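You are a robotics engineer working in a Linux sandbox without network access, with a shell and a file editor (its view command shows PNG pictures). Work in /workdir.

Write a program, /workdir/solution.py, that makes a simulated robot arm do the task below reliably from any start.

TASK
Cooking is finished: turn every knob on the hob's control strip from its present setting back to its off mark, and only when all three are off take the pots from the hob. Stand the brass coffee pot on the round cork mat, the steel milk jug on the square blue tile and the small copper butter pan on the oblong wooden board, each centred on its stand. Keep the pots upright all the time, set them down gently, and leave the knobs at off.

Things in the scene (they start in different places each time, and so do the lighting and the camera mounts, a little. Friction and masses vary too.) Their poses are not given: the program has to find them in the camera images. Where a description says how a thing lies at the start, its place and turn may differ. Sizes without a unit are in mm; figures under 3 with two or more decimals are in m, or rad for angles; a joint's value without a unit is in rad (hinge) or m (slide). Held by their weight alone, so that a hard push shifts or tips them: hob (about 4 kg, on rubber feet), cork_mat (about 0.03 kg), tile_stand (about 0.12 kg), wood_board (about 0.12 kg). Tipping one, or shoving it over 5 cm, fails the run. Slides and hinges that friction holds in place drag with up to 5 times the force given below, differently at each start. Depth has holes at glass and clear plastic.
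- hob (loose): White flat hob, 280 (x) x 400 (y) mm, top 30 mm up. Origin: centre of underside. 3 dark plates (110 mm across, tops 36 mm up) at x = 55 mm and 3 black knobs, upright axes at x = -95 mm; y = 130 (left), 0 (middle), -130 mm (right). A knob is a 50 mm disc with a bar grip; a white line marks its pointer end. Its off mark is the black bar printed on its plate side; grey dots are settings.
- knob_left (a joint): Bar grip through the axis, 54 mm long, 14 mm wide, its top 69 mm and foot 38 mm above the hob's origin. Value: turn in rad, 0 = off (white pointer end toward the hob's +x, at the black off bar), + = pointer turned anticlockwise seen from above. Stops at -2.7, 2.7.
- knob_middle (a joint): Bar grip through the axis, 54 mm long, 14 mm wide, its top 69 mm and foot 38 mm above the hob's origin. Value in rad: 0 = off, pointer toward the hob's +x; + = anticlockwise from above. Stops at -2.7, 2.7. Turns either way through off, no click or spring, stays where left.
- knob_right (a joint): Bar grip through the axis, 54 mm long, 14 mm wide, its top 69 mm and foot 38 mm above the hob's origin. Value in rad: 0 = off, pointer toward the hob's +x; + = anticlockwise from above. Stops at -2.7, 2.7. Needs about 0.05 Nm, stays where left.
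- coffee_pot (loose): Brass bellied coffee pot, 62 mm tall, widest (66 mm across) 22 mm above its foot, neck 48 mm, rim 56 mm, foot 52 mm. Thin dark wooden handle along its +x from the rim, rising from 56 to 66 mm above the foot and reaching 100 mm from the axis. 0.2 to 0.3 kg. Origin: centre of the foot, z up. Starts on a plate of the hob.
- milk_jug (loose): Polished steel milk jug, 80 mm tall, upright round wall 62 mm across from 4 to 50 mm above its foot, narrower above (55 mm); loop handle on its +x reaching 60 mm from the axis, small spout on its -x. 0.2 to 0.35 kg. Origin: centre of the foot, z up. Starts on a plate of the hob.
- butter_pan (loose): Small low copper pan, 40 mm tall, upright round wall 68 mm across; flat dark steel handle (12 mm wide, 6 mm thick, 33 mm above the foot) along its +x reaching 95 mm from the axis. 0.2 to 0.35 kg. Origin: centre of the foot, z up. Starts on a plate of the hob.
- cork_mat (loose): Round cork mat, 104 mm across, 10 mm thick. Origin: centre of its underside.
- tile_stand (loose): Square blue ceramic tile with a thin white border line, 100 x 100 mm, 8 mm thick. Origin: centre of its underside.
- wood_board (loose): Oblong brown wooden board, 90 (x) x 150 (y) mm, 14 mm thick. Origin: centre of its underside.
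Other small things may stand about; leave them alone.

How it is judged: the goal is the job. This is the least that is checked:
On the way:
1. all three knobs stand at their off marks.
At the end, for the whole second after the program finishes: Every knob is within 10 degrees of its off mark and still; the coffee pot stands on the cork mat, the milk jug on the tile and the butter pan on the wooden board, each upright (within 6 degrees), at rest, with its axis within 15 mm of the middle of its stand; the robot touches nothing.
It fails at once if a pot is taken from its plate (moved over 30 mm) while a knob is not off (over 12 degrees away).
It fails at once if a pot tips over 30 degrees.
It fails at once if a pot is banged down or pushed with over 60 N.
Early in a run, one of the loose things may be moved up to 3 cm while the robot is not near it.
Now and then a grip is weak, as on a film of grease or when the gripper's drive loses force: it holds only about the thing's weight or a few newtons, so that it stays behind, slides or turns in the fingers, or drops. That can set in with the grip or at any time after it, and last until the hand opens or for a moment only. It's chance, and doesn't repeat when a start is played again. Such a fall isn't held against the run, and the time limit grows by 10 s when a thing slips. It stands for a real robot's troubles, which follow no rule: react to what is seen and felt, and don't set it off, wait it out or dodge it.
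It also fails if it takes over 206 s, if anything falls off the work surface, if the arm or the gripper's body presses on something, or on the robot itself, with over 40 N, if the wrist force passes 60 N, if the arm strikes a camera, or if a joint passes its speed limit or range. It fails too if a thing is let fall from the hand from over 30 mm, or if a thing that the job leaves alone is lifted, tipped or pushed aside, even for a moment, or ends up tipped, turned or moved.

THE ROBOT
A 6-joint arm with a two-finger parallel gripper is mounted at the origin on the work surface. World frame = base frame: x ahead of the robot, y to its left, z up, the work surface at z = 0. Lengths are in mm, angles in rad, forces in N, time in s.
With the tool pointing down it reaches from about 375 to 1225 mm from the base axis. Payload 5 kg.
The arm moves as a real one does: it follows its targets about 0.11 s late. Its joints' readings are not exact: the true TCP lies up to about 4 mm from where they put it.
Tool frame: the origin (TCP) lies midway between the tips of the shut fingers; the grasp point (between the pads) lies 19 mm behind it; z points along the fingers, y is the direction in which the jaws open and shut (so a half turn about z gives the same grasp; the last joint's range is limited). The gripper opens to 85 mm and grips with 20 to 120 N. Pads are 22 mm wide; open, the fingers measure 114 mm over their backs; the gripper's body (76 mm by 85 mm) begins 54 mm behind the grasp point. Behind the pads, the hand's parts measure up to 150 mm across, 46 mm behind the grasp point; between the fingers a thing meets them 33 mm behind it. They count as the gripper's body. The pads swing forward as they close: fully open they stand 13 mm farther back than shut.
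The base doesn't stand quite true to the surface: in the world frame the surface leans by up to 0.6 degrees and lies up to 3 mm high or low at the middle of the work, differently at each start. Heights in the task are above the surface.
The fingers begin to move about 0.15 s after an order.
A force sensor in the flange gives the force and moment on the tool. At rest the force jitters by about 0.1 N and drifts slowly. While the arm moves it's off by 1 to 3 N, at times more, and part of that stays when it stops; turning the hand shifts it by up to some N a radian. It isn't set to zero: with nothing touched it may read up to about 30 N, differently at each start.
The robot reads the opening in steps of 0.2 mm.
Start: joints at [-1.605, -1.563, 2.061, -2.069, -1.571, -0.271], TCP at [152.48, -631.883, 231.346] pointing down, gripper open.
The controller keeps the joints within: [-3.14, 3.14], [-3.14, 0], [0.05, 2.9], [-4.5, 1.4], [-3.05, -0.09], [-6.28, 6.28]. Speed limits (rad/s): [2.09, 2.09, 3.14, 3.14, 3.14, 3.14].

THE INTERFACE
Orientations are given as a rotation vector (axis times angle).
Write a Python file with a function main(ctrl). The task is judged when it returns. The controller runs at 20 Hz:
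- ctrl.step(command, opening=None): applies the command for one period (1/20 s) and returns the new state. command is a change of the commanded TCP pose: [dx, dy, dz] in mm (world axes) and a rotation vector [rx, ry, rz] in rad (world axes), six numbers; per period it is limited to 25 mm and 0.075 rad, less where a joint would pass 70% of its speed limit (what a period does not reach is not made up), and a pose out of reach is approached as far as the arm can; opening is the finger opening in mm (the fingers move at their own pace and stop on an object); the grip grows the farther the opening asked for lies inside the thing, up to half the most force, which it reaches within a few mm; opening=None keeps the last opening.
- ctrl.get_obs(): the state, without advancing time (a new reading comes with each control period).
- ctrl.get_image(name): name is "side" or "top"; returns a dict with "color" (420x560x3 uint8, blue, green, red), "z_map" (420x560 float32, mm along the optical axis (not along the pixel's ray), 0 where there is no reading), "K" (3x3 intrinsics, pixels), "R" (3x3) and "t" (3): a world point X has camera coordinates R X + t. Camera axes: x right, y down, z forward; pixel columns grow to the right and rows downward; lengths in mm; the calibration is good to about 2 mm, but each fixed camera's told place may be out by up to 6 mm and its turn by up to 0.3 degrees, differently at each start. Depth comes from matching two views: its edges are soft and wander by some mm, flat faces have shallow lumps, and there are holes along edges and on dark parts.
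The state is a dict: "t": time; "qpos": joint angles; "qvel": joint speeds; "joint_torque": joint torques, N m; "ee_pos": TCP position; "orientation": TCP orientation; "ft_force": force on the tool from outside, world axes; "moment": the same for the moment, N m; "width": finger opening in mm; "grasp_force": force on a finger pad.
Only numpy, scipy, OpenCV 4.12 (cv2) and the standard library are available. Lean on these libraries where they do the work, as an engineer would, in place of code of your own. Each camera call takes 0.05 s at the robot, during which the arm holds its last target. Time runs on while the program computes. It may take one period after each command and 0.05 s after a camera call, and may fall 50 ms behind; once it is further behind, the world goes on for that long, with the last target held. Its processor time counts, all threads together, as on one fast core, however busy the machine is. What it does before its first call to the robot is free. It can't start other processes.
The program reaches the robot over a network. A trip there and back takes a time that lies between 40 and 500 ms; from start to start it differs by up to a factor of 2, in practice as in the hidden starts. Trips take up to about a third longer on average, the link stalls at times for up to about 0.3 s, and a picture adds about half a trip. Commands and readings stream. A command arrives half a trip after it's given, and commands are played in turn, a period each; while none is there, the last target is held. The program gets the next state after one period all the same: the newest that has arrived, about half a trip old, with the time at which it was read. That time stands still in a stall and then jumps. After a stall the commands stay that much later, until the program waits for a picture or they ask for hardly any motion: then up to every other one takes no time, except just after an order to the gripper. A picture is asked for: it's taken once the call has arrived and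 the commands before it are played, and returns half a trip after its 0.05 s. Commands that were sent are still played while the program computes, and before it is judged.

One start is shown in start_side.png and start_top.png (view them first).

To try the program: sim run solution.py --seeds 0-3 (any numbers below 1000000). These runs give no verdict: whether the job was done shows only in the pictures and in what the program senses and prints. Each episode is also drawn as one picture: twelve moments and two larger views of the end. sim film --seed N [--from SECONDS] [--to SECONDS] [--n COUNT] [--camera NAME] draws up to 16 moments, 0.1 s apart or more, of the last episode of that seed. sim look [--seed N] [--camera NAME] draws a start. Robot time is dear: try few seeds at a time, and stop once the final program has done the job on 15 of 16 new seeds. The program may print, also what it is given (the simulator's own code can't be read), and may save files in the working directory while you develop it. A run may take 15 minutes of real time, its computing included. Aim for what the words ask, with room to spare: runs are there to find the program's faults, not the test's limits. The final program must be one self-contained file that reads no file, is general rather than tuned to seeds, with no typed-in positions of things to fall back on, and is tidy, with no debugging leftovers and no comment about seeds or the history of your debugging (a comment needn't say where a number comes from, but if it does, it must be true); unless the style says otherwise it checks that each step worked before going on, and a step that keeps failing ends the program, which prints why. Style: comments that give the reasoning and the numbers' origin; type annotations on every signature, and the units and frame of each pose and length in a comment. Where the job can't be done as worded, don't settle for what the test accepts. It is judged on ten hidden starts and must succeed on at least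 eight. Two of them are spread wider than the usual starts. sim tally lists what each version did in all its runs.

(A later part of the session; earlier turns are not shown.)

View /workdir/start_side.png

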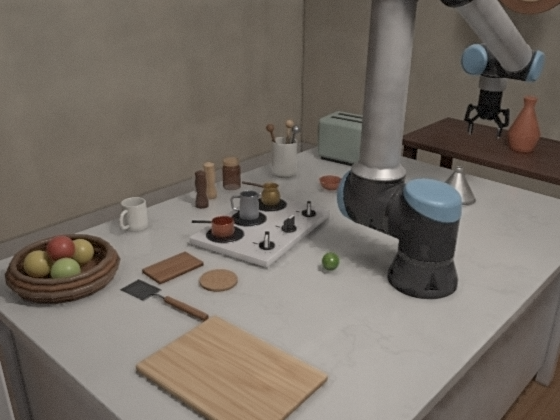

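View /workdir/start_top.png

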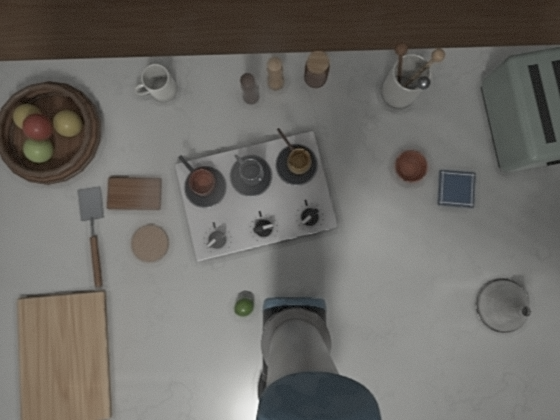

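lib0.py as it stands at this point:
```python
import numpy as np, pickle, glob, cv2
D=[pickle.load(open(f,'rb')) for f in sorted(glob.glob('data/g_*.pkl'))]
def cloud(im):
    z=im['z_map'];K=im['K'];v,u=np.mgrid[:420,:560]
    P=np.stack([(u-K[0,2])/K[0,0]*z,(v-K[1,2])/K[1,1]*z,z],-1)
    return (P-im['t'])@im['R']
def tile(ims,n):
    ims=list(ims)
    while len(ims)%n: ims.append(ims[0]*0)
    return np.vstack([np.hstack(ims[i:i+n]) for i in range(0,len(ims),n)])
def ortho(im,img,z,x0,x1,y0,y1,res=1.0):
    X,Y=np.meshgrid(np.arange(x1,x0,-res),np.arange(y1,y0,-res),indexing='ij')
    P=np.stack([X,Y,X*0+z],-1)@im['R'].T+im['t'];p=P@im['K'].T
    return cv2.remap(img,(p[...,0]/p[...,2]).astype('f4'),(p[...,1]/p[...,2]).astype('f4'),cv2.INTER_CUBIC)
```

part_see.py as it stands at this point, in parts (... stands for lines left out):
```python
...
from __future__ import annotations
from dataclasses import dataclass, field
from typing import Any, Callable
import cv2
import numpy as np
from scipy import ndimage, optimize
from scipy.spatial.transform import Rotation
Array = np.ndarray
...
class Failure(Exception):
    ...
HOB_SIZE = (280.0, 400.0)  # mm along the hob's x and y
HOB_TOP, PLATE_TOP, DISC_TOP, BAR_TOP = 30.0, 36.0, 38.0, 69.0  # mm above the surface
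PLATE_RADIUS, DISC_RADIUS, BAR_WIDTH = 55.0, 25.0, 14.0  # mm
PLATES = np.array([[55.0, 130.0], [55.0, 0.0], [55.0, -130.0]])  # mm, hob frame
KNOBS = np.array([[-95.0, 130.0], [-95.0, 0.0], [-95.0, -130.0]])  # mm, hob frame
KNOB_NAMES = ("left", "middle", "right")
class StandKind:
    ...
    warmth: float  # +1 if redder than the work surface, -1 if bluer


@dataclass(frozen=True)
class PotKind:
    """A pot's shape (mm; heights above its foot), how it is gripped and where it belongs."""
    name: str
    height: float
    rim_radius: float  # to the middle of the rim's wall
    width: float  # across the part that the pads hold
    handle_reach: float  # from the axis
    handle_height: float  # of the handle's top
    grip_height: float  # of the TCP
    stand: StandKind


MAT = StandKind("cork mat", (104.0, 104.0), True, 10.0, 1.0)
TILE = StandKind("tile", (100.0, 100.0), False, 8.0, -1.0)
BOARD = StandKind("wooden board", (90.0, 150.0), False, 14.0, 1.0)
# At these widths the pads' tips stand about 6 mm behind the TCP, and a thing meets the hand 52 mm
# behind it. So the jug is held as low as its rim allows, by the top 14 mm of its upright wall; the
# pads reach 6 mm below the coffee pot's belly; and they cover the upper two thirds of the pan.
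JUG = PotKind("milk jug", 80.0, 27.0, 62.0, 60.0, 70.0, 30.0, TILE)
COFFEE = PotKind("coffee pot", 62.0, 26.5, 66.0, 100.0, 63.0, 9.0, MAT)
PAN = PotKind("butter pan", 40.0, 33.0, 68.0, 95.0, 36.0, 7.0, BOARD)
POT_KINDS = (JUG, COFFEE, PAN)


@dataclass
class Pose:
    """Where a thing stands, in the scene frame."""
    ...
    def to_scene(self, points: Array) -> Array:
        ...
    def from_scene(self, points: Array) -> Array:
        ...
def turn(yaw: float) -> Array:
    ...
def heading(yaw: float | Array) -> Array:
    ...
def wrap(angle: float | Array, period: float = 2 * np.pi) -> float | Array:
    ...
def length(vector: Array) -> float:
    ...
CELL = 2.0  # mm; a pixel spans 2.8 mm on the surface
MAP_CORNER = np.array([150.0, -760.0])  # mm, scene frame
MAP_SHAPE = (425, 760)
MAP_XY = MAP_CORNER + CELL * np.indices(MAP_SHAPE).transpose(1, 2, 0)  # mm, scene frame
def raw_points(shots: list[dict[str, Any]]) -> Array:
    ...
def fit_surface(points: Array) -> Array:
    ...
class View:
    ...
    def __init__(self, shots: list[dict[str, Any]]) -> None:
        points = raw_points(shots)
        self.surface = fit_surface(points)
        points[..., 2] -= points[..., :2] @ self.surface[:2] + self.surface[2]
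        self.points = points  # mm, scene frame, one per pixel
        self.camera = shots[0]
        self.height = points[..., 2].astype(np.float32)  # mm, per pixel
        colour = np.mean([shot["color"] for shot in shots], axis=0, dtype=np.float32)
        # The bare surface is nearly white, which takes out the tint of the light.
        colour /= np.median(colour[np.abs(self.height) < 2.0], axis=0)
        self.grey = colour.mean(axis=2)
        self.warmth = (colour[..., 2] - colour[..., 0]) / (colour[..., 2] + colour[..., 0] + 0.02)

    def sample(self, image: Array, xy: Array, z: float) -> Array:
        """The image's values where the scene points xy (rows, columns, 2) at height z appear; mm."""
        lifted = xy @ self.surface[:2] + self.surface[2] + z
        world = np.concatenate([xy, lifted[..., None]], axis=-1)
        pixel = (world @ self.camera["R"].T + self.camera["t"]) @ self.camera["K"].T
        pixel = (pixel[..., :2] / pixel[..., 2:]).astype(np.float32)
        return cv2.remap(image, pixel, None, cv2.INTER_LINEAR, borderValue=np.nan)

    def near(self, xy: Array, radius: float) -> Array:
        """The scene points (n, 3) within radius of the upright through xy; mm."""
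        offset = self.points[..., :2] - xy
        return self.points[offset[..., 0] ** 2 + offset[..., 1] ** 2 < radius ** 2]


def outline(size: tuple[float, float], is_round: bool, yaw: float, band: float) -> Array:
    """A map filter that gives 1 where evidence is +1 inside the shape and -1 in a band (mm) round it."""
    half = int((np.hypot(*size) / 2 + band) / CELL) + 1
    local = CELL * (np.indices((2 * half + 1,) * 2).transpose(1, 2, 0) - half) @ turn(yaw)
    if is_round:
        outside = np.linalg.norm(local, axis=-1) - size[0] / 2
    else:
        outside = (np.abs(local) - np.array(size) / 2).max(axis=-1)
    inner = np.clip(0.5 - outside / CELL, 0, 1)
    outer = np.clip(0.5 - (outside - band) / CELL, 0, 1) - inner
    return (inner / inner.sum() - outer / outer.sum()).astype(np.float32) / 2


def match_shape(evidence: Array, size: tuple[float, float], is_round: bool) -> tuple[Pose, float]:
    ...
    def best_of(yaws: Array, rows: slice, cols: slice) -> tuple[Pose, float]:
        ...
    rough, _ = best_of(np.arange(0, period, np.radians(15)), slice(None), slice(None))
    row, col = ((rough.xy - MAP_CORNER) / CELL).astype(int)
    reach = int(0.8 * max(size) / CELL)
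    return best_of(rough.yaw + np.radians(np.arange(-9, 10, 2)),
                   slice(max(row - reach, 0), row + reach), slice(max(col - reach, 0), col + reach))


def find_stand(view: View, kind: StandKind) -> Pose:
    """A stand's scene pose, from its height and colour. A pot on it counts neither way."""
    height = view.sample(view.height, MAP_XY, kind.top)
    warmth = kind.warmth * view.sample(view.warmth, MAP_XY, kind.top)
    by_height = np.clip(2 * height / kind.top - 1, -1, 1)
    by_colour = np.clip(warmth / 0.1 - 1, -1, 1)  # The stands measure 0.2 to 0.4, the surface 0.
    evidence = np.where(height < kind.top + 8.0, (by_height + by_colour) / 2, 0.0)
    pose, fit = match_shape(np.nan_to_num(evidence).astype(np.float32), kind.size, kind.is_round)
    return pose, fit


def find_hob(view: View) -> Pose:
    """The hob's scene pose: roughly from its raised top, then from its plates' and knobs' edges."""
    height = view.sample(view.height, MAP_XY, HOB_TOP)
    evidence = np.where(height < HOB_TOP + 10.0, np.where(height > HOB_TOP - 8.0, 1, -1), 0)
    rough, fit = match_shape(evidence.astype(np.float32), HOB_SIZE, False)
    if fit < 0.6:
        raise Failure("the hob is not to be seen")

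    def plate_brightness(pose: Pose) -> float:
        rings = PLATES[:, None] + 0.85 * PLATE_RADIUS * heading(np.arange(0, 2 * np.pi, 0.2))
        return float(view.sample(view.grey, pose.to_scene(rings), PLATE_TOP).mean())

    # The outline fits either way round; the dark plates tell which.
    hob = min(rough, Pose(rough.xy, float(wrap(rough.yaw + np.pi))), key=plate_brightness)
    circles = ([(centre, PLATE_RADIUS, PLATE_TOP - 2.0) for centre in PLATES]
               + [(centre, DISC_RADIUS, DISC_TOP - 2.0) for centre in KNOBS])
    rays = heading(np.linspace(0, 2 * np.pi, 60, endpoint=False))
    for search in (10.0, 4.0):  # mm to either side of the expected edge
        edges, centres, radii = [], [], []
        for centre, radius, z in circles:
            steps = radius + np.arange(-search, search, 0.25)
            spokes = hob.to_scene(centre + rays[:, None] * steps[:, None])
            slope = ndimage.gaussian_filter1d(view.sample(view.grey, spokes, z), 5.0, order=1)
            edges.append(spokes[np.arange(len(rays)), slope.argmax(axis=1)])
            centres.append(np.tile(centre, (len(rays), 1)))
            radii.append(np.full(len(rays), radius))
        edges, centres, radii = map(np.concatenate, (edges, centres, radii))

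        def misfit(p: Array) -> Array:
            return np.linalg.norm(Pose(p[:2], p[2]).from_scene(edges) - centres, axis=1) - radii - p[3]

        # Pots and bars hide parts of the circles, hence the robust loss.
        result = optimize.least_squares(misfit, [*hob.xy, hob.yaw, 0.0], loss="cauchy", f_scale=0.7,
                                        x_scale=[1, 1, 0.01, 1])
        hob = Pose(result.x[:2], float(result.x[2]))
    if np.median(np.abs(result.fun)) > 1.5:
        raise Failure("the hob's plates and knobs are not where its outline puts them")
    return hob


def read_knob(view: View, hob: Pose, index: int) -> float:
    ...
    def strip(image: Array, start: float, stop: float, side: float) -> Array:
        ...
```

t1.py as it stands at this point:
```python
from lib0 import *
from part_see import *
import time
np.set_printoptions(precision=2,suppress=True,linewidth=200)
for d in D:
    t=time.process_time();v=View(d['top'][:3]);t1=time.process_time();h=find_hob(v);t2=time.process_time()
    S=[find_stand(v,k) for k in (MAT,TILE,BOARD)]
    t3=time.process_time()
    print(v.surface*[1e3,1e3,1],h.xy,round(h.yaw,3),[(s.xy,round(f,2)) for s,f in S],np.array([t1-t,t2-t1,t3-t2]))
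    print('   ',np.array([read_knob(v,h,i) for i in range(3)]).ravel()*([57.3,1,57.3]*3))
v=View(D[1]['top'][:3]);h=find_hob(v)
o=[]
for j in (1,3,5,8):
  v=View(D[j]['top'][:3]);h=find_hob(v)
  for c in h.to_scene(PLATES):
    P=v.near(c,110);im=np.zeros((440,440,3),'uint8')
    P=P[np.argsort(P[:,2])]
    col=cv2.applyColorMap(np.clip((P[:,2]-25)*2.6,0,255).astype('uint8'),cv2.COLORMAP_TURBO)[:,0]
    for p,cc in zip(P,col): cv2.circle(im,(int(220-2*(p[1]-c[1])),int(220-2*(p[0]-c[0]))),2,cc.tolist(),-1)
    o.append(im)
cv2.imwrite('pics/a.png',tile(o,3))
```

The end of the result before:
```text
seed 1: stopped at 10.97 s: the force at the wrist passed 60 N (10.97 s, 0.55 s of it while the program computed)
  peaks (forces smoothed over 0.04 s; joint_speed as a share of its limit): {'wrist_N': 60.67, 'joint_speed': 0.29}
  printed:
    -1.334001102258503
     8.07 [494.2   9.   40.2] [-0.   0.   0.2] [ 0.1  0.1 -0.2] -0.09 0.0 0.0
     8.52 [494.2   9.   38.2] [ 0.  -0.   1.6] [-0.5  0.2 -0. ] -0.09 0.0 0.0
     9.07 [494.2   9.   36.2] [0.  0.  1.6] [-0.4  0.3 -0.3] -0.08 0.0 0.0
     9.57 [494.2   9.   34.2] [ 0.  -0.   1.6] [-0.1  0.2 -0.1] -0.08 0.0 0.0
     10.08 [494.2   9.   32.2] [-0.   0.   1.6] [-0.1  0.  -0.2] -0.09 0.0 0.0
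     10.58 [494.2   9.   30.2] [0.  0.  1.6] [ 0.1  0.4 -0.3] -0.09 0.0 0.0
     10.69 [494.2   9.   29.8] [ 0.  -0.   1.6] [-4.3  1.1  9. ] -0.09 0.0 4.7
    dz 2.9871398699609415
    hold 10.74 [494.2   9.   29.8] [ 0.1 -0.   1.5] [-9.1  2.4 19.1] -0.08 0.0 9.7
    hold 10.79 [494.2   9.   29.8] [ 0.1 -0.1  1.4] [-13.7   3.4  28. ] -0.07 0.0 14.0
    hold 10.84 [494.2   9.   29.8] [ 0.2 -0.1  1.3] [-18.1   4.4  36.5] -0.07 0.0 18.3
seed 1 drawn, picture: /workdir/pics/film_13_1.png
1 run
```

```bash
cd /workdir; python3 - <<'E'
s=open('part_see.py').read()
s=s.replace('''    def near(self, xy: Array, radius: float) -> Array:''','''    def plan(self, image: Array, z: float) -> Array:
        """The image as a map of the level z mm above the surface."""
        cell_to_xy = np.array([[0, CELL, MAP_CORNER[0]], [CELL, 0, MAP_CORNER[1]], [0, 0, 1]])
        xy_to_world = np.vstack([np.eye(3)[:2], self.surface + [0, 0, z]])
        xy_to_camera = self.camera["R"] @ xy_to_world + np.outer(self.camera["t"], [0, 0, 1])
        return cv2.warpPerspective(image, self.camera["K"] @ xy_to_camera @ cell_to_xy, MAP_SHAPE[::-1],
                                   flags=cv2.INTER_LINEAR | cv2.WARP_INVERSE_MAP, borderValue=np.nan)

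    def near(self, xy: Array, radius: float) -> Array:''')
s=s.replace("view.sample(view.height, MAP_XY, ","view.plan(view.height, ").replace("view.sample(view.warmth, MAP_XY, ","view.plan(view.warmth, ")
a=s.index('def outline(');b=s.index('def find_stand')
s=s[:a]+'''def outline(size: tuple[float, float], is_round: bool, yaw: float, cell: float) -> Array:
    """A filter that gives 1 where a map (cell mm) is +1 inside the shape (mm) and -1 just outside."""
    band = 12.0  # mm; wider than the blur of the depth's edges
    half = int((np.hypot(*size) / 2 + 1.5 * band) / cell)
    local = cell * (np.indices((2 * half + 1,) * 2).transpose(1, 2, 0) - half) @ turn(yaw)
    if is_round:
        outside = np.linalg.norm(local, axis=-1) - size[0] / 2
    else:
        outside = np.maximum(np.abs(local[..., 0]) - size[0] / 2, np.abs(local[..., 1]) - size[1] / 2)
    inner = np.clip(0.5 - outside / cell, 0, 1)
    outer = np.clip(0.5 - (outside - band) / cell, 0, 1) - inner
    return (inner / inner.sum() - outer / outer.sum()).astype(np.float32) / 2


def match_shape(evidence: Array, size: tuple[float, float], is_round: bool) -> tuple[Pose, float]:
    """The scene pose at which a shape (mm) best fits a map of evidence, and the fit (at most 1)."""
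    evidence = np.nan_to_num(evidence).astype(np.float32)

    def best_of(yaws: Array, cells: tuple[slice, slice], cell: float) -> tuple[Pose, float]:
        fits = []
        for yaw in [0.0] if is_round else yaws:
            score = cv2.filter2D(evidence[cells], -1, outline(size, is_round, yaw, cell),
                                 borderType=cv2.BORDER_CONSTANT)
            peak = np.unravel_index(score.argmax(), score.shape)
            fits.append((Pose(MAP_XY[cells][peak], float(yaw)), float(score[peak])))
        return max(fits, key=lambda fit: fit[1])

    # Every third cell of the whole map first, then every cell round the best place.
    rough, _ = best_of(np.radians(np.arange(-90, 90, 10)), np.s_[::3, ::3], 3 * CELL)
    row, col = ((rough.xy - MAP_CORNER) / CELL).astype(int)
    reach = int((np.hypot(*size) / 2 + 25.0) / CELL)
    window = np.s_[max(row - reach, 0):row + reach, max(col - reach, 0):col + reach]
    return best_of(rough.yaw + np.radians(np.arange(-6, 7, 2)), window, CELL)


'''+s[b:]
s=s.replace("np.nan_to_num(evidence).astype(np.float32), kind.size","evidence, kind.size").replace("evidence.astype(np.float32), HOB","evidence, HOB")
s=s.replace('''        self.grey = colour.mean(axis=2)
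        self.warmth = (colour[..., 2] - colour[..., 0]) / (colour[..., 2] + colour[..., 0] + 0.02)
''','''        blue, green, red = cv2.split(colour)
        self.grey = (blue + green + red) / 3
        self.warmth = (red - blue) / (red + blue + 0.02)
        self.redness = (red - green) / (red + green + 0.02)
''')
s+='''

def find_pot(view: View, kind: PotKind, dbg=None) -> Pose:
    """An upright pot's scene pose, wherever it stands: a ring of its size, height and metal."""
    radius = np.hypot(*(CELL * (np.indices((49, 49)) - 24)))

    def band_mean(image: Array, inner: float, outer: float) -> Array:
        """The map's mean between two radii (mm) round each cell."""
        weights = np.clip((radius - inner) / CELL + 0.5, 0, 1) * np.clip((outer - radius) / CELL + 0.5, 0, 1)
        return cv2.filter2D(image, -1, weights / weights.sum())

    fits = []
    for level in (kind.stand.top, PLATE_TOP):  # Near enough to the surface's and the hob's too.
        rim_z = level + kind.height
        height = view.plan(view.height, rim_z)
        # 1 at the rim's height, falling to 0 at the foot and for anything clearly taller.
        raised = np.interp(height, [level, rim_z - 6, rim_z + 6, rim_z + 16], [0, 1, 1, 0])
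        raised = np.nan_to_num(raised, nan=0.5).astype(np.float32)
        r = kind.rim_radius
        ring = band_mean(raised, r - 2.5, r + 2.5)
        score = ring - (band_mean(raised, -CELL, r - 8) + band_mean(raised, r + 8, r + 14)) / 2
        warmth, redness = (band_mean(np.nan_to_num(view.plan(image, rim_z)), -CELL, r)
                           for image in (view.warmth, view.redness))
        metal = np.where(warmth < 0.12, "steel", np.where(redness > 0.55 * warmth, "copper", "brass"))
        score[metal != kind.metal] = 0
        peak = np.unravel_index(score.argmax(), score.shape)
        fits.append((score[peak], MAP_XY[peak], level, warmth[peak], redness[peak]))
        score[np.linalg.norm(MAP_XY-MAP_XY[peak],axis=-1)<40]=0
        if dbg is not None: dbg.append((fits[-1],score.max()))
    fit, xy, level = max(fits, key=lambda fit: fit[0])[:3]

    # The handle is the ridge that runs outward at its own height.
    angles = np.radians(np.arange(-180.0, 180.0, 2.0))
    spokes = xy + heading(angles)[:, None] * np.arange(kind.width / 2 + 8, kind.handle_reach - 4)[:, None]
    height = view.sample(view.height, spokes, level + kind.handle_height) - level
    ridge = np.clip(np.nan_to_num(height / kind.handle_height, nan=0.7), 0, 1).mean(axis=1)
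    ridge = (ndimage.gaussian_filter1d(ridge, 2.0, mode="wrap")
             - ndimage.gaussian_filter1d(ridge, 12.0, mode="wrap"))
    return Pose(xy, float(angles[ridge.argmax()]), level)
'''
s=s.replace('''    name: str
    height: float
''','''    name: str
    metal: str
    height: float
''').replace('"milk jug", ','"milk jug", "steel", ').replace('"coffee pot", ','"coffee pot", "brass", ').replace('"butter pan", ','"butter pan", "copper", ')
open('part_see.py','w').write(s)
E
cat > t2.py <<'E'
from lib0 import *
from part_see import *
import time
np.set_printoptions(precision=2,suppress=True,linewidth=200)
o=[]
for d in D:
    t=time.process_time();v=View(d['top'][:3]);t1=time.process_time();h=find_hob(v);t2=time.process_time()
    S=[find_stand(v,k) for k in (MAT,TILE,BOARD)]
    t3=time.process_time()
    print(h.xy,round(h.yaw,3),[(s.xy,round(f,2)) for s,f in S],np.array([t1-t,t2-t1,t3-t2]))
    c=np.mean([i['color'] for i in d['top']],0).astype('f4')
    for k in POT_KINDS:
        g=[];p=find_pot(v,k,g);print('   ',k.name,[(np.array([f[0],f[3],f[4],m]),f[1]) for f,m in g],h.from_scene(p.xy))
        G=p.xy-(np.indices((280,220)).transpose(1,2,0)-[170,110])*.5
        im=np.clip(v.sample(c,G,p.z+k.height)*1.6,0,255).astype('uint8')
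        for a in np.arange(0,6.28,.2):cv2.circle(im,(int(110.5+2*(k.rim_radius+1)*np.cos(a)),int(170.5+2*(k.rim_radius+1)*np.sin(a))),1,(0,255,0),-1)
        cv2.line(im,(110,170),(int(110-150*np.sin(p.yaw)),int(170-150*np.cos(p.yaw))),(0,255,255))
        o.append(im)
cv2.imwrite('pics/a.png',tile(o,9))
E
python3 t2.py
```

View /workdir/pics/a.png

```text
[602.21 -12.99] 0.282 [(array([ 494., -398.]), 0.71), (array([526., 264.]), 0.65), (array([400., 356.]), 0.79)] [0.23 0.65 0.94]
    milk jug [(array([ 0.45,  0.  , -0.  ,  0.38], dtype=float32), array([ 214., -584.])), (array([ 0.65, -0.03, -0.02,  0.32], dtype=float32), array([650.,   2.]))] [50.07  1.09]
    coffee pot [(array([0.49, 0.19, 0.03, 0.36], dtype=float32), array([746., 598.])), (array([0.68, 0.3 , 0.12, 0.35], dtype=float32), array([ 686., -114.]))] [  52.35 -120.35]
    butter pan [(array([0.24, 0.24, 0.17, 0.18], dtype=float32), array([612., 122.])), (array([0.52, 0.24, 0.17, 0.3 ], dtype=float32), array([612., 120.]))] [ 46.43 125.  ]
[512.98  66.45] 0.005 [(array([476., 380.]), 0.77), (array([ 352., -420.]), 0.62), (array([ 596., -378.]), 0.78)] [0.04 0.45 0.71]
    milk jug [(array([0.43, 0.01, 0.  , 0.39], dtype=float32), array([ 206., -588.])), (array([ 0.63, -0.01,  0.01,  0.37], dtype=float32), array([572., -64.]))] [  58.37 -130.74]
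    coffee pot [(array([0.45, 0.21, 0.04, 0.4 ], dtype=float32), array([740., 596.])), (array([0.71, 0.27, 0.1 , 0.36], dtype=float32), array([558., 198.]))] [ 45.67 131.33]
    butter pan [(array([0.22, 0.15, 0.08, 0.22], dtype=float32), array([678., 588.])), (array([0.47, 0.26, 0.18, 0.3 ], dtype=float32), array([568.,  66.]))] [55.02 -0.72]
[552.95  61.87] -0.232 [(array([356., 328.]), 0.75), (array([ 440., -428.]), 0.62), (array([ 474., -264.]), 0.81)] [0.03 0.44 0.7 ]
    milk jug [(array([0.39, 0.01, 0.  , 0.36], dtype=float32), array([ 204., -576.])), (array([ 0.65, -0.03, -0.01,  0.36], dtype=float32), array([572., -82.]))] [  51.66 -135.62]
    coffee pot [(array([0.43, 0.21, 0.04, 0.35], dtype=float32), array([734., 608.])), (array([0.7 , 0.29, 0.13, 0.36], dtype=float32), array([602.,  46.]))] [51.39 -4.15]
    butter pan [(array([0.29, 0.23, 0.13, 0.25], dtype=float32), array([802., 672.])), (array([0.53, 0.27, 0.19, 0.35], dtype=float32), array([634., 174.]))] [ 53.07 127.78]
[597.6   58.64] 0.053 [(array([554., 338.]), 0.67), (array([316., 300.]), 0.64), (array([ 426., -276.]), 0.79)] [0.03 0.44 0.73]
    milk jug [(array([0.46, 0.  , 0.  , 0.39], dtype=float32), array([ 210., -582.])), (array([ 0.63, -0.04, -0.01,  0.36], dtype=float32), array([648., -64.]))] [  43.86 -125.13]
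    coffee pot [(array([0.48, 0.19, 0.04, 0.39], dtype=float32), array([746., 596.])), (array([0.68, 0.28, 0.11, 0.2 ], dtype=float32), array([644., 188.]))] [ 53.17 126.73]
    butter pan [(array([0.27, 0.16, 0.09, 0.25], dtype=float32), array([618., 648.])), (array([0.49, 0.25, 0.19, 0.36], dtype=float32), array([640.,  64.]))] [42.63  3.11]
[588.66 107.11] 0.286 [(array([ 526., -400.]), 0.74), (array([ 348., -360.]), 0.67), (array([442., 472.]), 0.78)] [0.03 0.45 0.71]
    milk jug [(array([0.47, 0.  , 0.  , 0.42], dtype=float32), array([ 202., -582.])), (array([ 0.65, -0.04,  0.01,  0.37], dtype=float32), array([594., 246.]))] [ 44.32 131.74]
    coffee pot [(array([0.46, 0.2 , 0.04, 0.38], dtype=float32), array([738., 596.])), (array([0.68, 0.27, 0.12, 0.4 ], dtype=float32), array([670.,   2.]))] [  48.37 -123.79]
    butter pan [(array([0.27, 0.21, 0.12, 0.24], dtype=float32), array([808., 662.])), (array([0.54, 0.24, 0.17, 0.33], dtype=float32), array([638., 118.]))] [50.41 -3.48]
[562.19 104.3 ] 0.505 [(array([ 500., -232.]), 0.65), (array([358., 352.]), 0.63), (array([ 622., -336.]), 0.75)] [0.04 0.5  0.81]
    milk jug [(array([ 0.44, -0.01,  0.01,  0.43], dtype=float32), array([618., 124.])), (array([ 0.63, -0.01,  0.01,  0.36], dtype=float32), array([616., 122.]))] [ 55.65 -10.56]
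    coffee pot [(array([0.49, 0.21, 0.04, 0.34], dtype=float32), array([734., 596.])), (array([0.7 , 0.18, 0.08, 0.31], dtype=float32), array([678.,  12.]))] [  56.65 -136.83]
    butter pan [(array([0.25, 0.19, 0.14, 0.2 ], dtype=float32), array([544., 244.])), (array([0.53, 0.2 , 0.14, 0.3 ], dtype=float32), array([542., 242.]))] [ 48.99 130.27]
[562.42 -28.2 ] 0.203 [(array([ 636., -314.]), 0.73), (array([ 382., -238.]), 0.66), (array([590., 298.]), 0.77)] [0.05 0.46 0.71]
    milk jug [(array([0.41, 0.01, 0.  , 0.41], dtype=float32), array([ 204., -582.])), (array([ 0.65, -0.03,  0.01,  0.38], dtype=float32), array([608., -20.]))] [46.3  -1.16]
    coffee pot [(array([0.46, 0.2 , 0.04, 0.39], dtype=float32), array([742., 596.])), (array([0.68, 0.3 , 0.12, 0.33], dtype=float32), array([ 644., -144.]))] [  56.55 -129.87]
    butter pan [(array([0.26, 0.24, 0.17, 0.24], dtype=float32), array([584., 100.])), (array([0.51, 0.25, 0.17, 0.34], dtype=float32), array([582., 100.]))] [ 45.03 121.62]
[585.38 -29.36] -0.085 [(array([ 606., -346.]), 0.69), (array([ 336., -328.]), 0.67), (array([568., 312.]), 0.72)] [0.03 0.54 0.81]
    milk jug [(array([0.43, 0.  , 0.  , 0.37], dtype=float32), array([ 206., -586.])), (array([ 0.62, -0.02, -0.01,  0.36], dtype=float32), array([630., -38.]))] [45.2  -4.82]
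    coffee pot [(array([0.53, 0.2 , 0.04, 0.4 ], dtype=float32), array([736., 598.])), (array([0.68, 0.29, 0.1 , 0.43], dtype=float32), array([652.,  96.]))] [ 55.72 130.57]
    butter pan [(array([0.19, 0.24, 0.16, 0.19], dtype=float32), array([ 628., -156.])), (array([0.54, 0.25, 0.17, 0.31], dtype=float32), array([ 628., -156.]))] [  53.24 -122.56]
[598.39 -27.19] -0.075 [(array([626., 252.]), 0.69), (array([ 598., -314.]), 0.69), (array([ 332., -382.]), 0.72)] [0.04 0.49 0.76]
    milk jug [(array([0.46, 0.01, 0.  , 0.38], dtype=float32), array([ 206., -588.])), (array([ 0.63, -0.06, -0.02,  0.37], dtype=float32), array([ 638., -164.]))] [  49.74 -133.46]
    coffee pot [(array([0.45, 0.2 , 0.03, 0.38], dtype=float32), array([742., 594.])), (array([0.65, 0.29, 0.11, 0.41], dtype=float32), array([658.,  92.]))] [ 50.52 123.32]
    butter pan [(array([0.23, 0.23, 0.17, 0.2 ], dtype=float32), array([650., -40.])), (array([0.5 , 0.23, 0.17, 0.3 ], dtype=float32), array([648., -38.]))] [50.28 -7.06]
[599.13 -17.62] -0.189 [(array([434., 448.]), 0.72), (array([ 434., -256.]), 0.61), (array([570., 384.]), 0.75)] [0.04 0.53 0.84]
    milk jug [(array([0.44, 0.  , 0.  , 0.41], dtype=float32), array([ 212., -580.])), (array([ 0.62, -0.04, -0.02,  0.37], dtype=float32), array([ 628., -158.]))] [  54.72 -132.46]
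    coffee pot [(array([0.51, 0.19, 0.04, 0.4 ], dtype=float32), array([748., 600.])), (array([0.71, 0.28, 0.11, 0.46], dtype=float32), array([640., -34.]))] [43.22 -8.41]
    butter pan [(array([0.27, 0.19, 0.1 , 0.25], dtype=float32), array([816., 668.])), (array([0.53, 0.24, 0.17, 0.29], dtype=float32), array([678.,  88.]))] [ 57.62 118.56]
[579.62  36.16] 0.069 [(array([588., 322.]), 0.7), (array([498., 444.]), 0.6), (array([ 516., -330.]), 0.79)] [0.03 0.47 0.7 ]
    milk jug [(array([0.42, 0.01, 0.  , 0.37], dtype=float32), array([ 206., -582.])), (array([ 0.63, -0.02,  0.  ,  0.35], dtype=float32), array([628., 164.]))] [ 57.05 124.22]
    coffee pot [(array([0.49, 0.21, 0.05, 0.38], dtype=float32), array([742., 596.])), (array([0.71, 0.25, 0.11, 0.37], dtype=float32), array([628.,  38.]))] [48.39 -1.48]
    butter pan [(array([0.28, 0.22, 0.13, 0.25], dtype=float32), array([810., 662.])), (array([0.52, 0.25, 0.19, 0.34], dtype=float32), array([648., -96.]))] [  59.14 -136.54]
[549.65 -90.19] -0.079 [(array([526., 372.]), 0.71), (array([ 506., -472.]), 0.66), (array([ 362., -392.]), 0.79)] [0.03 0.45 0.71]
    milk jug [(array([0.5, 0. , 0. , 0.4], dtype=float32), array([ 202., -586.])), (array([ 0.61, -0.03, -0.02,  0.38], dtype=float32), array([604.,  42.]))] [ 43.77 136.06]
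    coffee pot [(array([0.47, 0.2 , 0.04, 0.38], dtype=float32), array([732., 598.])), (array([0.69, 0.27, 0.1 , 0.41], dtype=float32), array([600., -92.]))] [50.34  2.17]
    butter pan [(array([0.23, 0.24, 0.18, 0.21], dtype=float32), array([ 598., -224.])), (array([0.54, 0.25, 0.18, 0.3 ], dtype=float32), array([ 596., -222.]))] [  56.59 -127.75]
```

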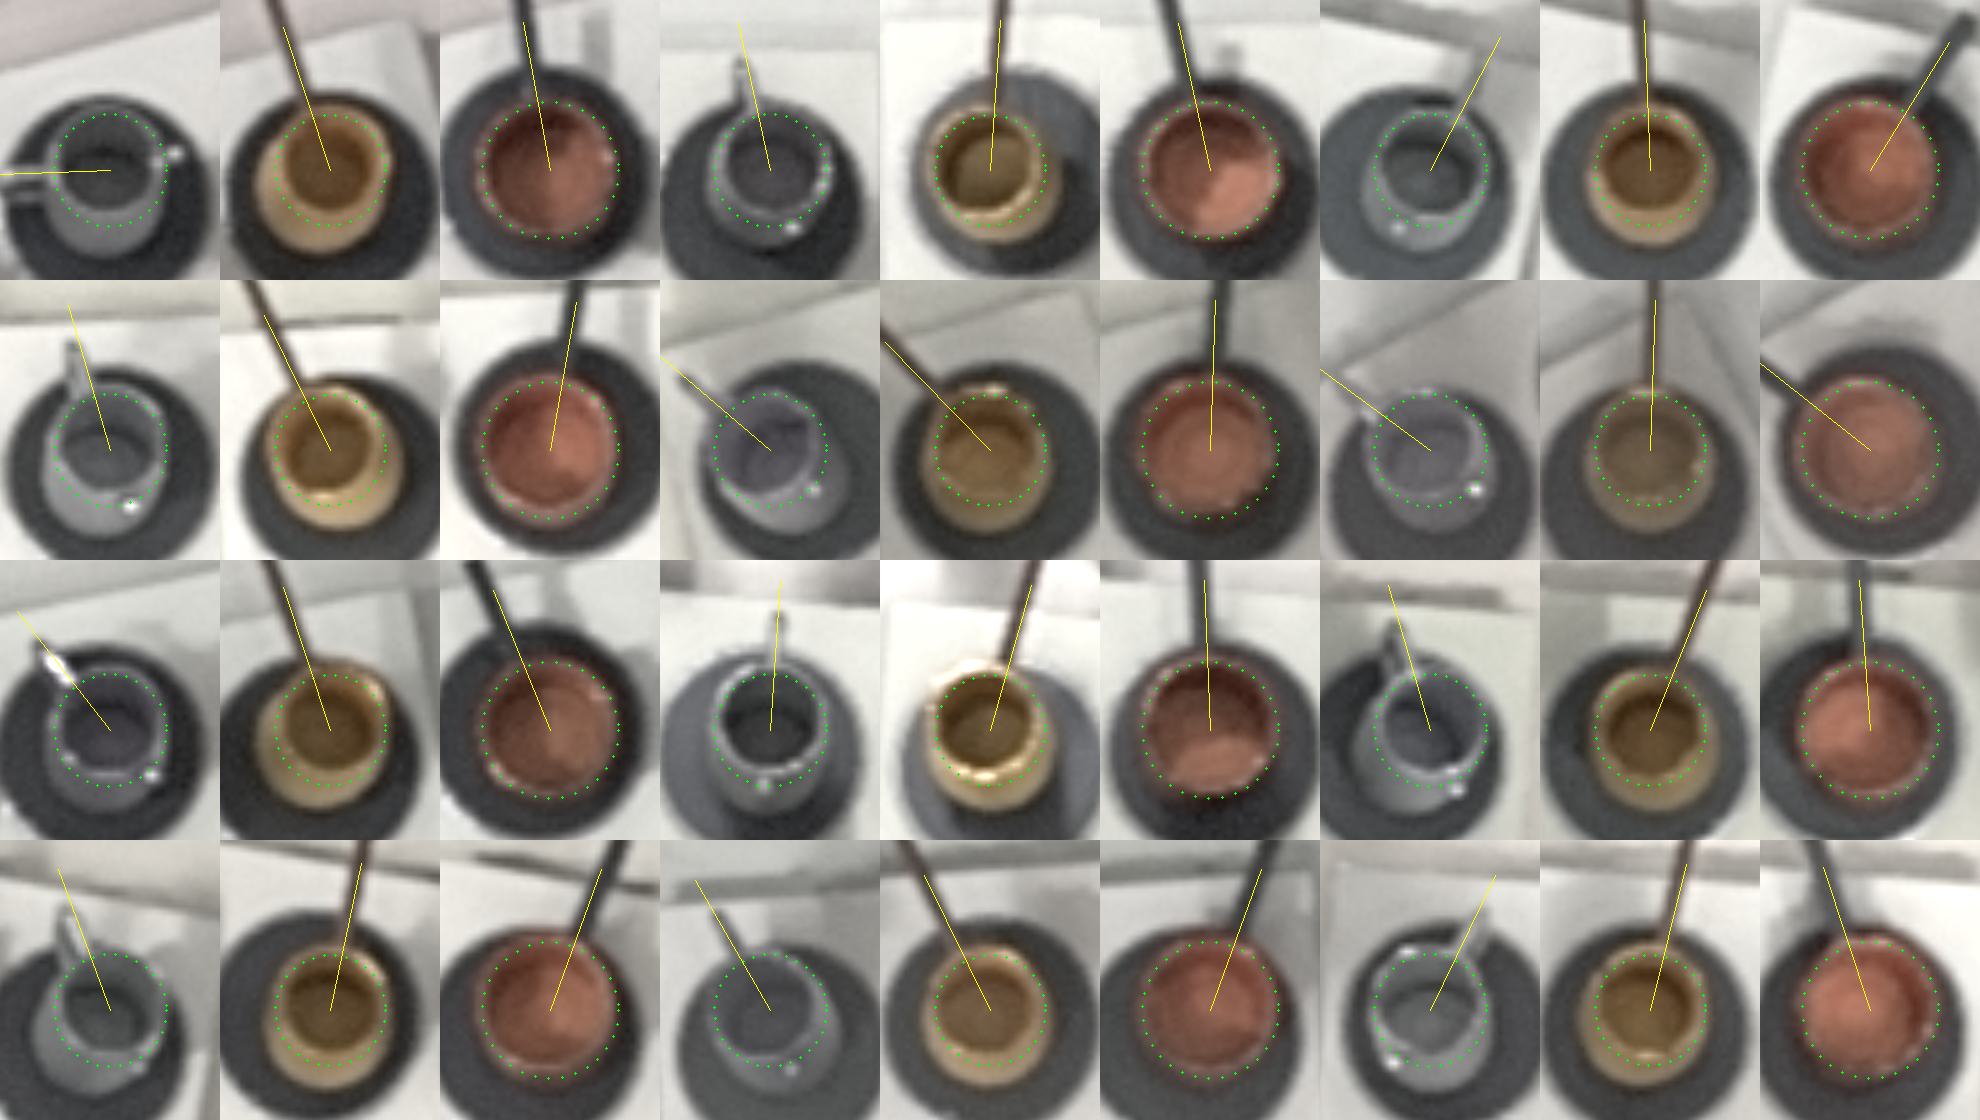

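```bash
cd /workdir; python3 - <<'E'
s=open('part_see.py').read()
a=s.index('def find_pot')
s=s[:a]+'''def pot_template(kind: PotKind, slant: Array) -> Array:
    """How a pot's heights (mm above its foot) look in a map of its rim's level.

    slant is how far (mm, scene x and y) a point seems shifted for each mm it lies below the rim.
    """
    half = int(44.0 / CELL)  # 10 mm beyond the widest pot
    x, y = CELL * (np.indices((2 * half + 1,) * 2) - half)
    template = np.zeros(x.shape, np.float32)
    for z in np.linspace(0, kind.height, 25):  # Rings of the wall, the higher hiding the lower.
        shift = slant * (kind.height - z)
        off_wall = np.abs(np.hypot(x - shift[0], y - shift[1]) - np.interp(z, *kind.profile) + 1.0)
        template += np.clip(2.0 - off_wall / CELL, 0, 1) * (z - template)
    return cv2.GaussianBlur(template, None, 2.5 / CELL)  # The depth's edges are soft by a pixel.


def find_pot(view: View, kind: PotKind, near: Array, reach: float, dbg=None) -> Pose:
    """The scene pose of an upright pot within reach of near (mm), by its shape and its metal."""
    offsets = CELL * np.arange(-int(reach / CELL) - 22, int(reach / CELL) + 23)
    grid = near + np.stack(np.meshgrid(offsets, offsets, indexing="ij"), axis=-1)
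    fits = []
    for level in (kind.stand.top, PLATE_TOP):  # Near enough to the surface's and the hob's too.
        rim_z = level + kind.height
        height = view.sample(view.filled_height, grid, rim_z) - level
        height = np.maximum(np.nan_to_num(height), 0)
        warmth, redness = (cv2.blur(np.nan_to_num(view.sample(image, grid, rim_z)), (19, 19))
                           for image in (view.warmth, view.redness))
        # Warmth measures about 0 for the steel and 0.25 for the others; redness over warmth
        # about 0.4 for the brass and 0.7 for the copper.
        metal = {"steel": warmth < 0.1, "brass": (warmth > 0.1) & (redness < 0.55 * warmth),
                 "copper": (warmth > 0.1) & (redness > 0.55 * warmth)}[kind.metal]
        xy = near
        for _ in range(2):  # The second time with the slant of the place just found.
            template = pot_template(kind, (view.eye[:2] - xy) / (view.eye[2] - level))
            inside = (slice(len(template) // 2, -(len(template) // 2)),) * 2
            error = cv2.matchTemplate(height, template, cv2.TM_SQDIFF)
            score = np.where(metal[inside], 1 - error / (template.var() * template.size), -np.inf)
            peak = np.unravel_index(score.argmax(), score.shape)
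            xy = grid[inside][peak]
        fits.append((float(score[peak]), xy, level))
        score[np.linalg.norm(grid[inside]-xy,axis=-1)<40]=-9
        if dbg is not None: dbg.append(np.array([fits[-1][0],score.max()]))
    fit, xy, level = max(fits, key=lambda fit: fit[0])

'''+s[s.index("    # The handle is the ridge"):]
s=s.replace('''        colour = np.mean(''','''        holes = np.isnan(self.height)
        nearest = ndimage.distance_transform_edt(holes, return_distances=False, return_indices=True)
        self.filled_height = self.height[tuple(nearest)]
        self.eye = -self.camera["R"].T @ self.camera["t"]  # mm; the camera's place
        colour = np.mean(''')
s=s.replace("    rim_radius: float  # to the middle of the rim's wall\n","    profile: tuple[tuple[float, ...], tuple[float, ...]]  # heights, and the wall's radii there\n")
s=s.replace("80.0, 27.0, ","80.0, ((4, 50, 70, 80), (31, 31, 27.5, 27.5)), ").replace("62.0, 26.5, ","62.0, ((0, 22, 50, 62), (26, 33, 24, 28)), ").replace("40.0, 33.0, ","40.0, ((0, 40), (34, 34)), ")
open('part_see.py','w').write(s)
s=open('t2.py').read()
s=s.replace("find_pot(v,k,g)","find_pot(v,k,h.to_scene(PLATES[1]),180,g);E.append(h.from_scene(p.xy)[0])").replace("[(np.array([f[0],f[3],f[4],m]),f[1]) for f,m in g]","g").replace("k.rim_radius+1","k.profile[1][-1]").replace("o=[]","o=[];E=[]")+"print(np.reshape(E,(-1,3)).mean(0))"
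open('t2.py','w').write(s)
E
python3 t2.py;  python3 -m cProfile -s tottime t2.py | grep -A16 tottime
```

View /workdir/pics/a.png

```text
[602.21 -12.99] 0.282 [(array([ 494., -398.]), 0.71), (array([526., 264.]), 0.65), (array([400., 356.]), 0.79)] [0.17 0.44 0.69]
    milk jug [array([0.24, 0.14]), array([ 0.74, -0.19])] [55. -0.]
    coffee pot [array([-0.44, -0.81]), array([ 0.75, -0.48])] [  54.8 -122.8]
    butter pan [array([-1.47, -1.55]), array([ 0.6, -9. ])] [ 48.07 126.95]
[512.98  66.45] 0.005 [(array([476., 380.]), 0.77), (array([ 352., -420.]), 0.62), (array([ 596., -378.]), 0.78)] [0.08 0.44 0.7 ]
    milk jug [array([0.09, 0.03]), array([ 0.7 , -0.04])] [  62.35 -132.04]
    coffee pot [array([-0.45, -1.11]), array([ 0.78, -0.64])] [ 49.66 134.03]
    butter pan [array([-1.66, -1.67]), array([ 0.53, -0.46])] [57.   -0.01]
[552.95  61.87] -0.232 [(array([356., 328.]), 0.75), (array([ 440., -428.]), 0.62), (array([ 474., -264.]), 0.81)] [0.07 0.46 0.7 ]
    milk jug [array([0.06, 0.06]), array([ 0.74, -0.15])] [  54.24 -135.82]
    coffee pot [array([-0.52, -2.24]), array([ 0.79, -1.33])] [55.92 -3.89]
    butter pan [array([-1.13, -1.14]), array([ 0.53, -0.56])] [ 53.24 129.06]
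[597.6   58.64] 0.053 [(array([554., 338.]), 0.67), (array([316., 300.]), 0.64), (array([ 426., -276.]), 0.79)] [0.09 0.46 0.71]
    milk jug [array([0.14, 0.08]), array([ 0.72, -0.07])] [  48.35 -125.82]
    coffee pot [array([-0.33, -0.92]), array([ 0.73, -0.59])] [ 55.77 128.14]
    butter pan [array([-1.35, -1.48]), array([ 0.51, -2.68])] [45.23  4.52]
[588.66 107.11] 0.286 [(array([ 526., -400.]), 0.74), (array([ 348., -360.]), 0.67), (array([442., 472.]), 0.78)] [0.06 0.44 0.7 ]
    milk jug [array([0.15, 0.14]), array([ 0.76, -0.2 ])] [ 48.35 133.3 ]
    coffee pot [array([-0.57, -1.06]), array([ 0.69, -0.58])] [  51.84 -124.15]
    butter pan [array([-1.35, -1.82]), array([ 0.62, -0.61])] [51.95 -3.27]
[562.19 104.3 ] 0.505 [(array([ 500., -232.]), 0.65), (array([358., 352.]), 0.63), (array([ 622., -336.]), 0.75)] [0.04 0.45 0.71]
    milk jug [array([0.14, 0.12]), array([ 0.65, -0.1 ])] [59.1  -9.12]
    coffee pot [array([-0.37, -9.  ]), array([ 0.76, -9.  ])] [  59.13 -137.14]
    butter pan [array([-1.31, -1.48]), array([ 0.53, -9.  ])] [ 51.46 129.95]
[562.42 -28.2 ] 0.203 [(array([ 636., -314.]), 0.73), (array([ 382., -238.]), 0.66), (array([590., 298.]), 0.77)] [0.05 0.46 0.72]
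    milk jug [array([0.19, 0.18]), array([ 0.7 , -0.03])] [50.68 -1.15]
    coffee pot [array([-0.37, -0.87]), array([ 0.71, -0.5 ])] [  60.53 -131.82]
    butter pan [array([-1.4 , -1.46]), array([ 0.55, -9.  ])] [ 47.45 122.03]
[585.38 -29.36] -0.085 [(array([ 606., -346.]), 0.69), (array([ 336., -328.]), 0.67), (array([568., 312.]), 0.72)] [0.06 0.45 0.73]
    milk jug [array([0.16, 0.12]), array([ 0.73, -0.22])] [49.36 -4.5 ]
    coffee pot [array([-0.4 , -1.08]), array([ 0.77, -0.6 ])] [ 59.71 132.88]
    butter pan [array([-1.51, -1.67]), array([ 0.62, -1.29])] [  55.58 -124.4 ]
[598.39 -27.19] -0.075 [(array([626., 252.]), 0.69), (array([ 598., -314.]), 0.69), (array([ 332., -382.]), 0.72)] [0.04 0.44 0.7 ]
    milk jug [array([0.1 , 0.09]), array([ 0.7 , -0.04])] [  53.06 -134.52]
    coffee pot [array([-0.5 , -2.44]), array([ 0.7 , -1.31])] [ 53.84 122.26]
    butter pan [array([-1.53, -1.63]), array([ 0.53, -2.7 ])] [53.45 -6.13]
[599.13 -17.62] -0.189 [(array([434., 448.]), 0.72), (array([ 434., -256.]), 0.61), (array([570., 384.]), 0.75)] [0.04 0.45 0.71]
    milk jug [array([0.12, 0.1 ]), array([ 0.68, -0.08])] [  58.19 -133.78]
    coffee pot [array([-0.44, -1.2 ]), array([ 0.79, -1.06])] [46.68 -9.74]
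    butter pan [array([-1.04, -1.24]), array([ 0.55, -2.16])] [ 60.71 119.19]
[579.62  36.16] 0.069 [(array([588., 322.]), 0.7), (array([498., 444.]), 0.6), (array([ 516., -330.]), 0.79)] [0.09 0.45 0.73]
    milk jug [array([0.1 , 0.08]), array([ 0.74, -0.15])] [ 59.66 125.98]
    coffee pot [array([-0.46, -1.97]), array([ 0.77, -1.26])] [51.01  0.27]
    butter pan [array([-1.36, -1.37]), array([ 0.61, -0.7 ])] [  61.62 -136.78]
[549.65 -90.19] -0.079 [(array([526., 372.]), 0.71), (array([ 506., -472.]), 0.66), (array([ 362., -392.]), 0.79)] [0.04 0.48 0.73]
    milk jug [array([0.28, 0.19]), array([ 0.62, -0.02])] [ 48.28 135.89]
    coffee pot [array([-0.47, -9.  ]), array([ 0.76, -2.8 ])] [54.84  1.99]
    butter pan [array([-1.1, -1.4]), array([ 0.55, -6.36])] [  59.1  -128.07]
[53.88 54.48 53.74]
   ncalls  tottime  percall  cumtime  percall filename:lineno(function)
      924   12.554    0.014   12.554    0.014 {filter2D}
      456    0.734    0.002    0.868    0.002 part_see.py:172(sample)
      144    0.293    0.002    0.293    0.002 {matchTemplate}
      924    0.269    0.000    0.415    0.000 part_see.py:194(outline)
       12    0.263    0.022    0.357    0.030 part_see.py:125(raw_points)
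       84    0.244    0.003    0.244    0.003 {warpPerspective}
      144    0.184    0.001    0.252    0.002 part_see.py:299(pot_template)
     7970    0.170    0.000    0.170    0.000 {method 'reduce' of 'numpy.ufunc' objects}
       12    0.110    0.009    0.699    0.058 part_see.py:153(__init__)
      456    0.110    0.000    0.110    0.000 {remap}
       12    0.109    0.009    0.109    0.009 {built-in method scipy.ndimage._nd_image.euclidean_feature_transform}
       12    0.101    0.008    0.101    0.008 {built-in method _pickle.load}
       36    0.098    0.003    1.543    0.043 part_see.py:314(find_pot)
        1    0.094    0.094    0.094    0.094 {imwrite}
       36    0.074    0.002    8.404    0.233 part_see.py:229(find_stand)
      120    0.064    0.001    0.064    0.001 shape_base.py:380(stack)
```

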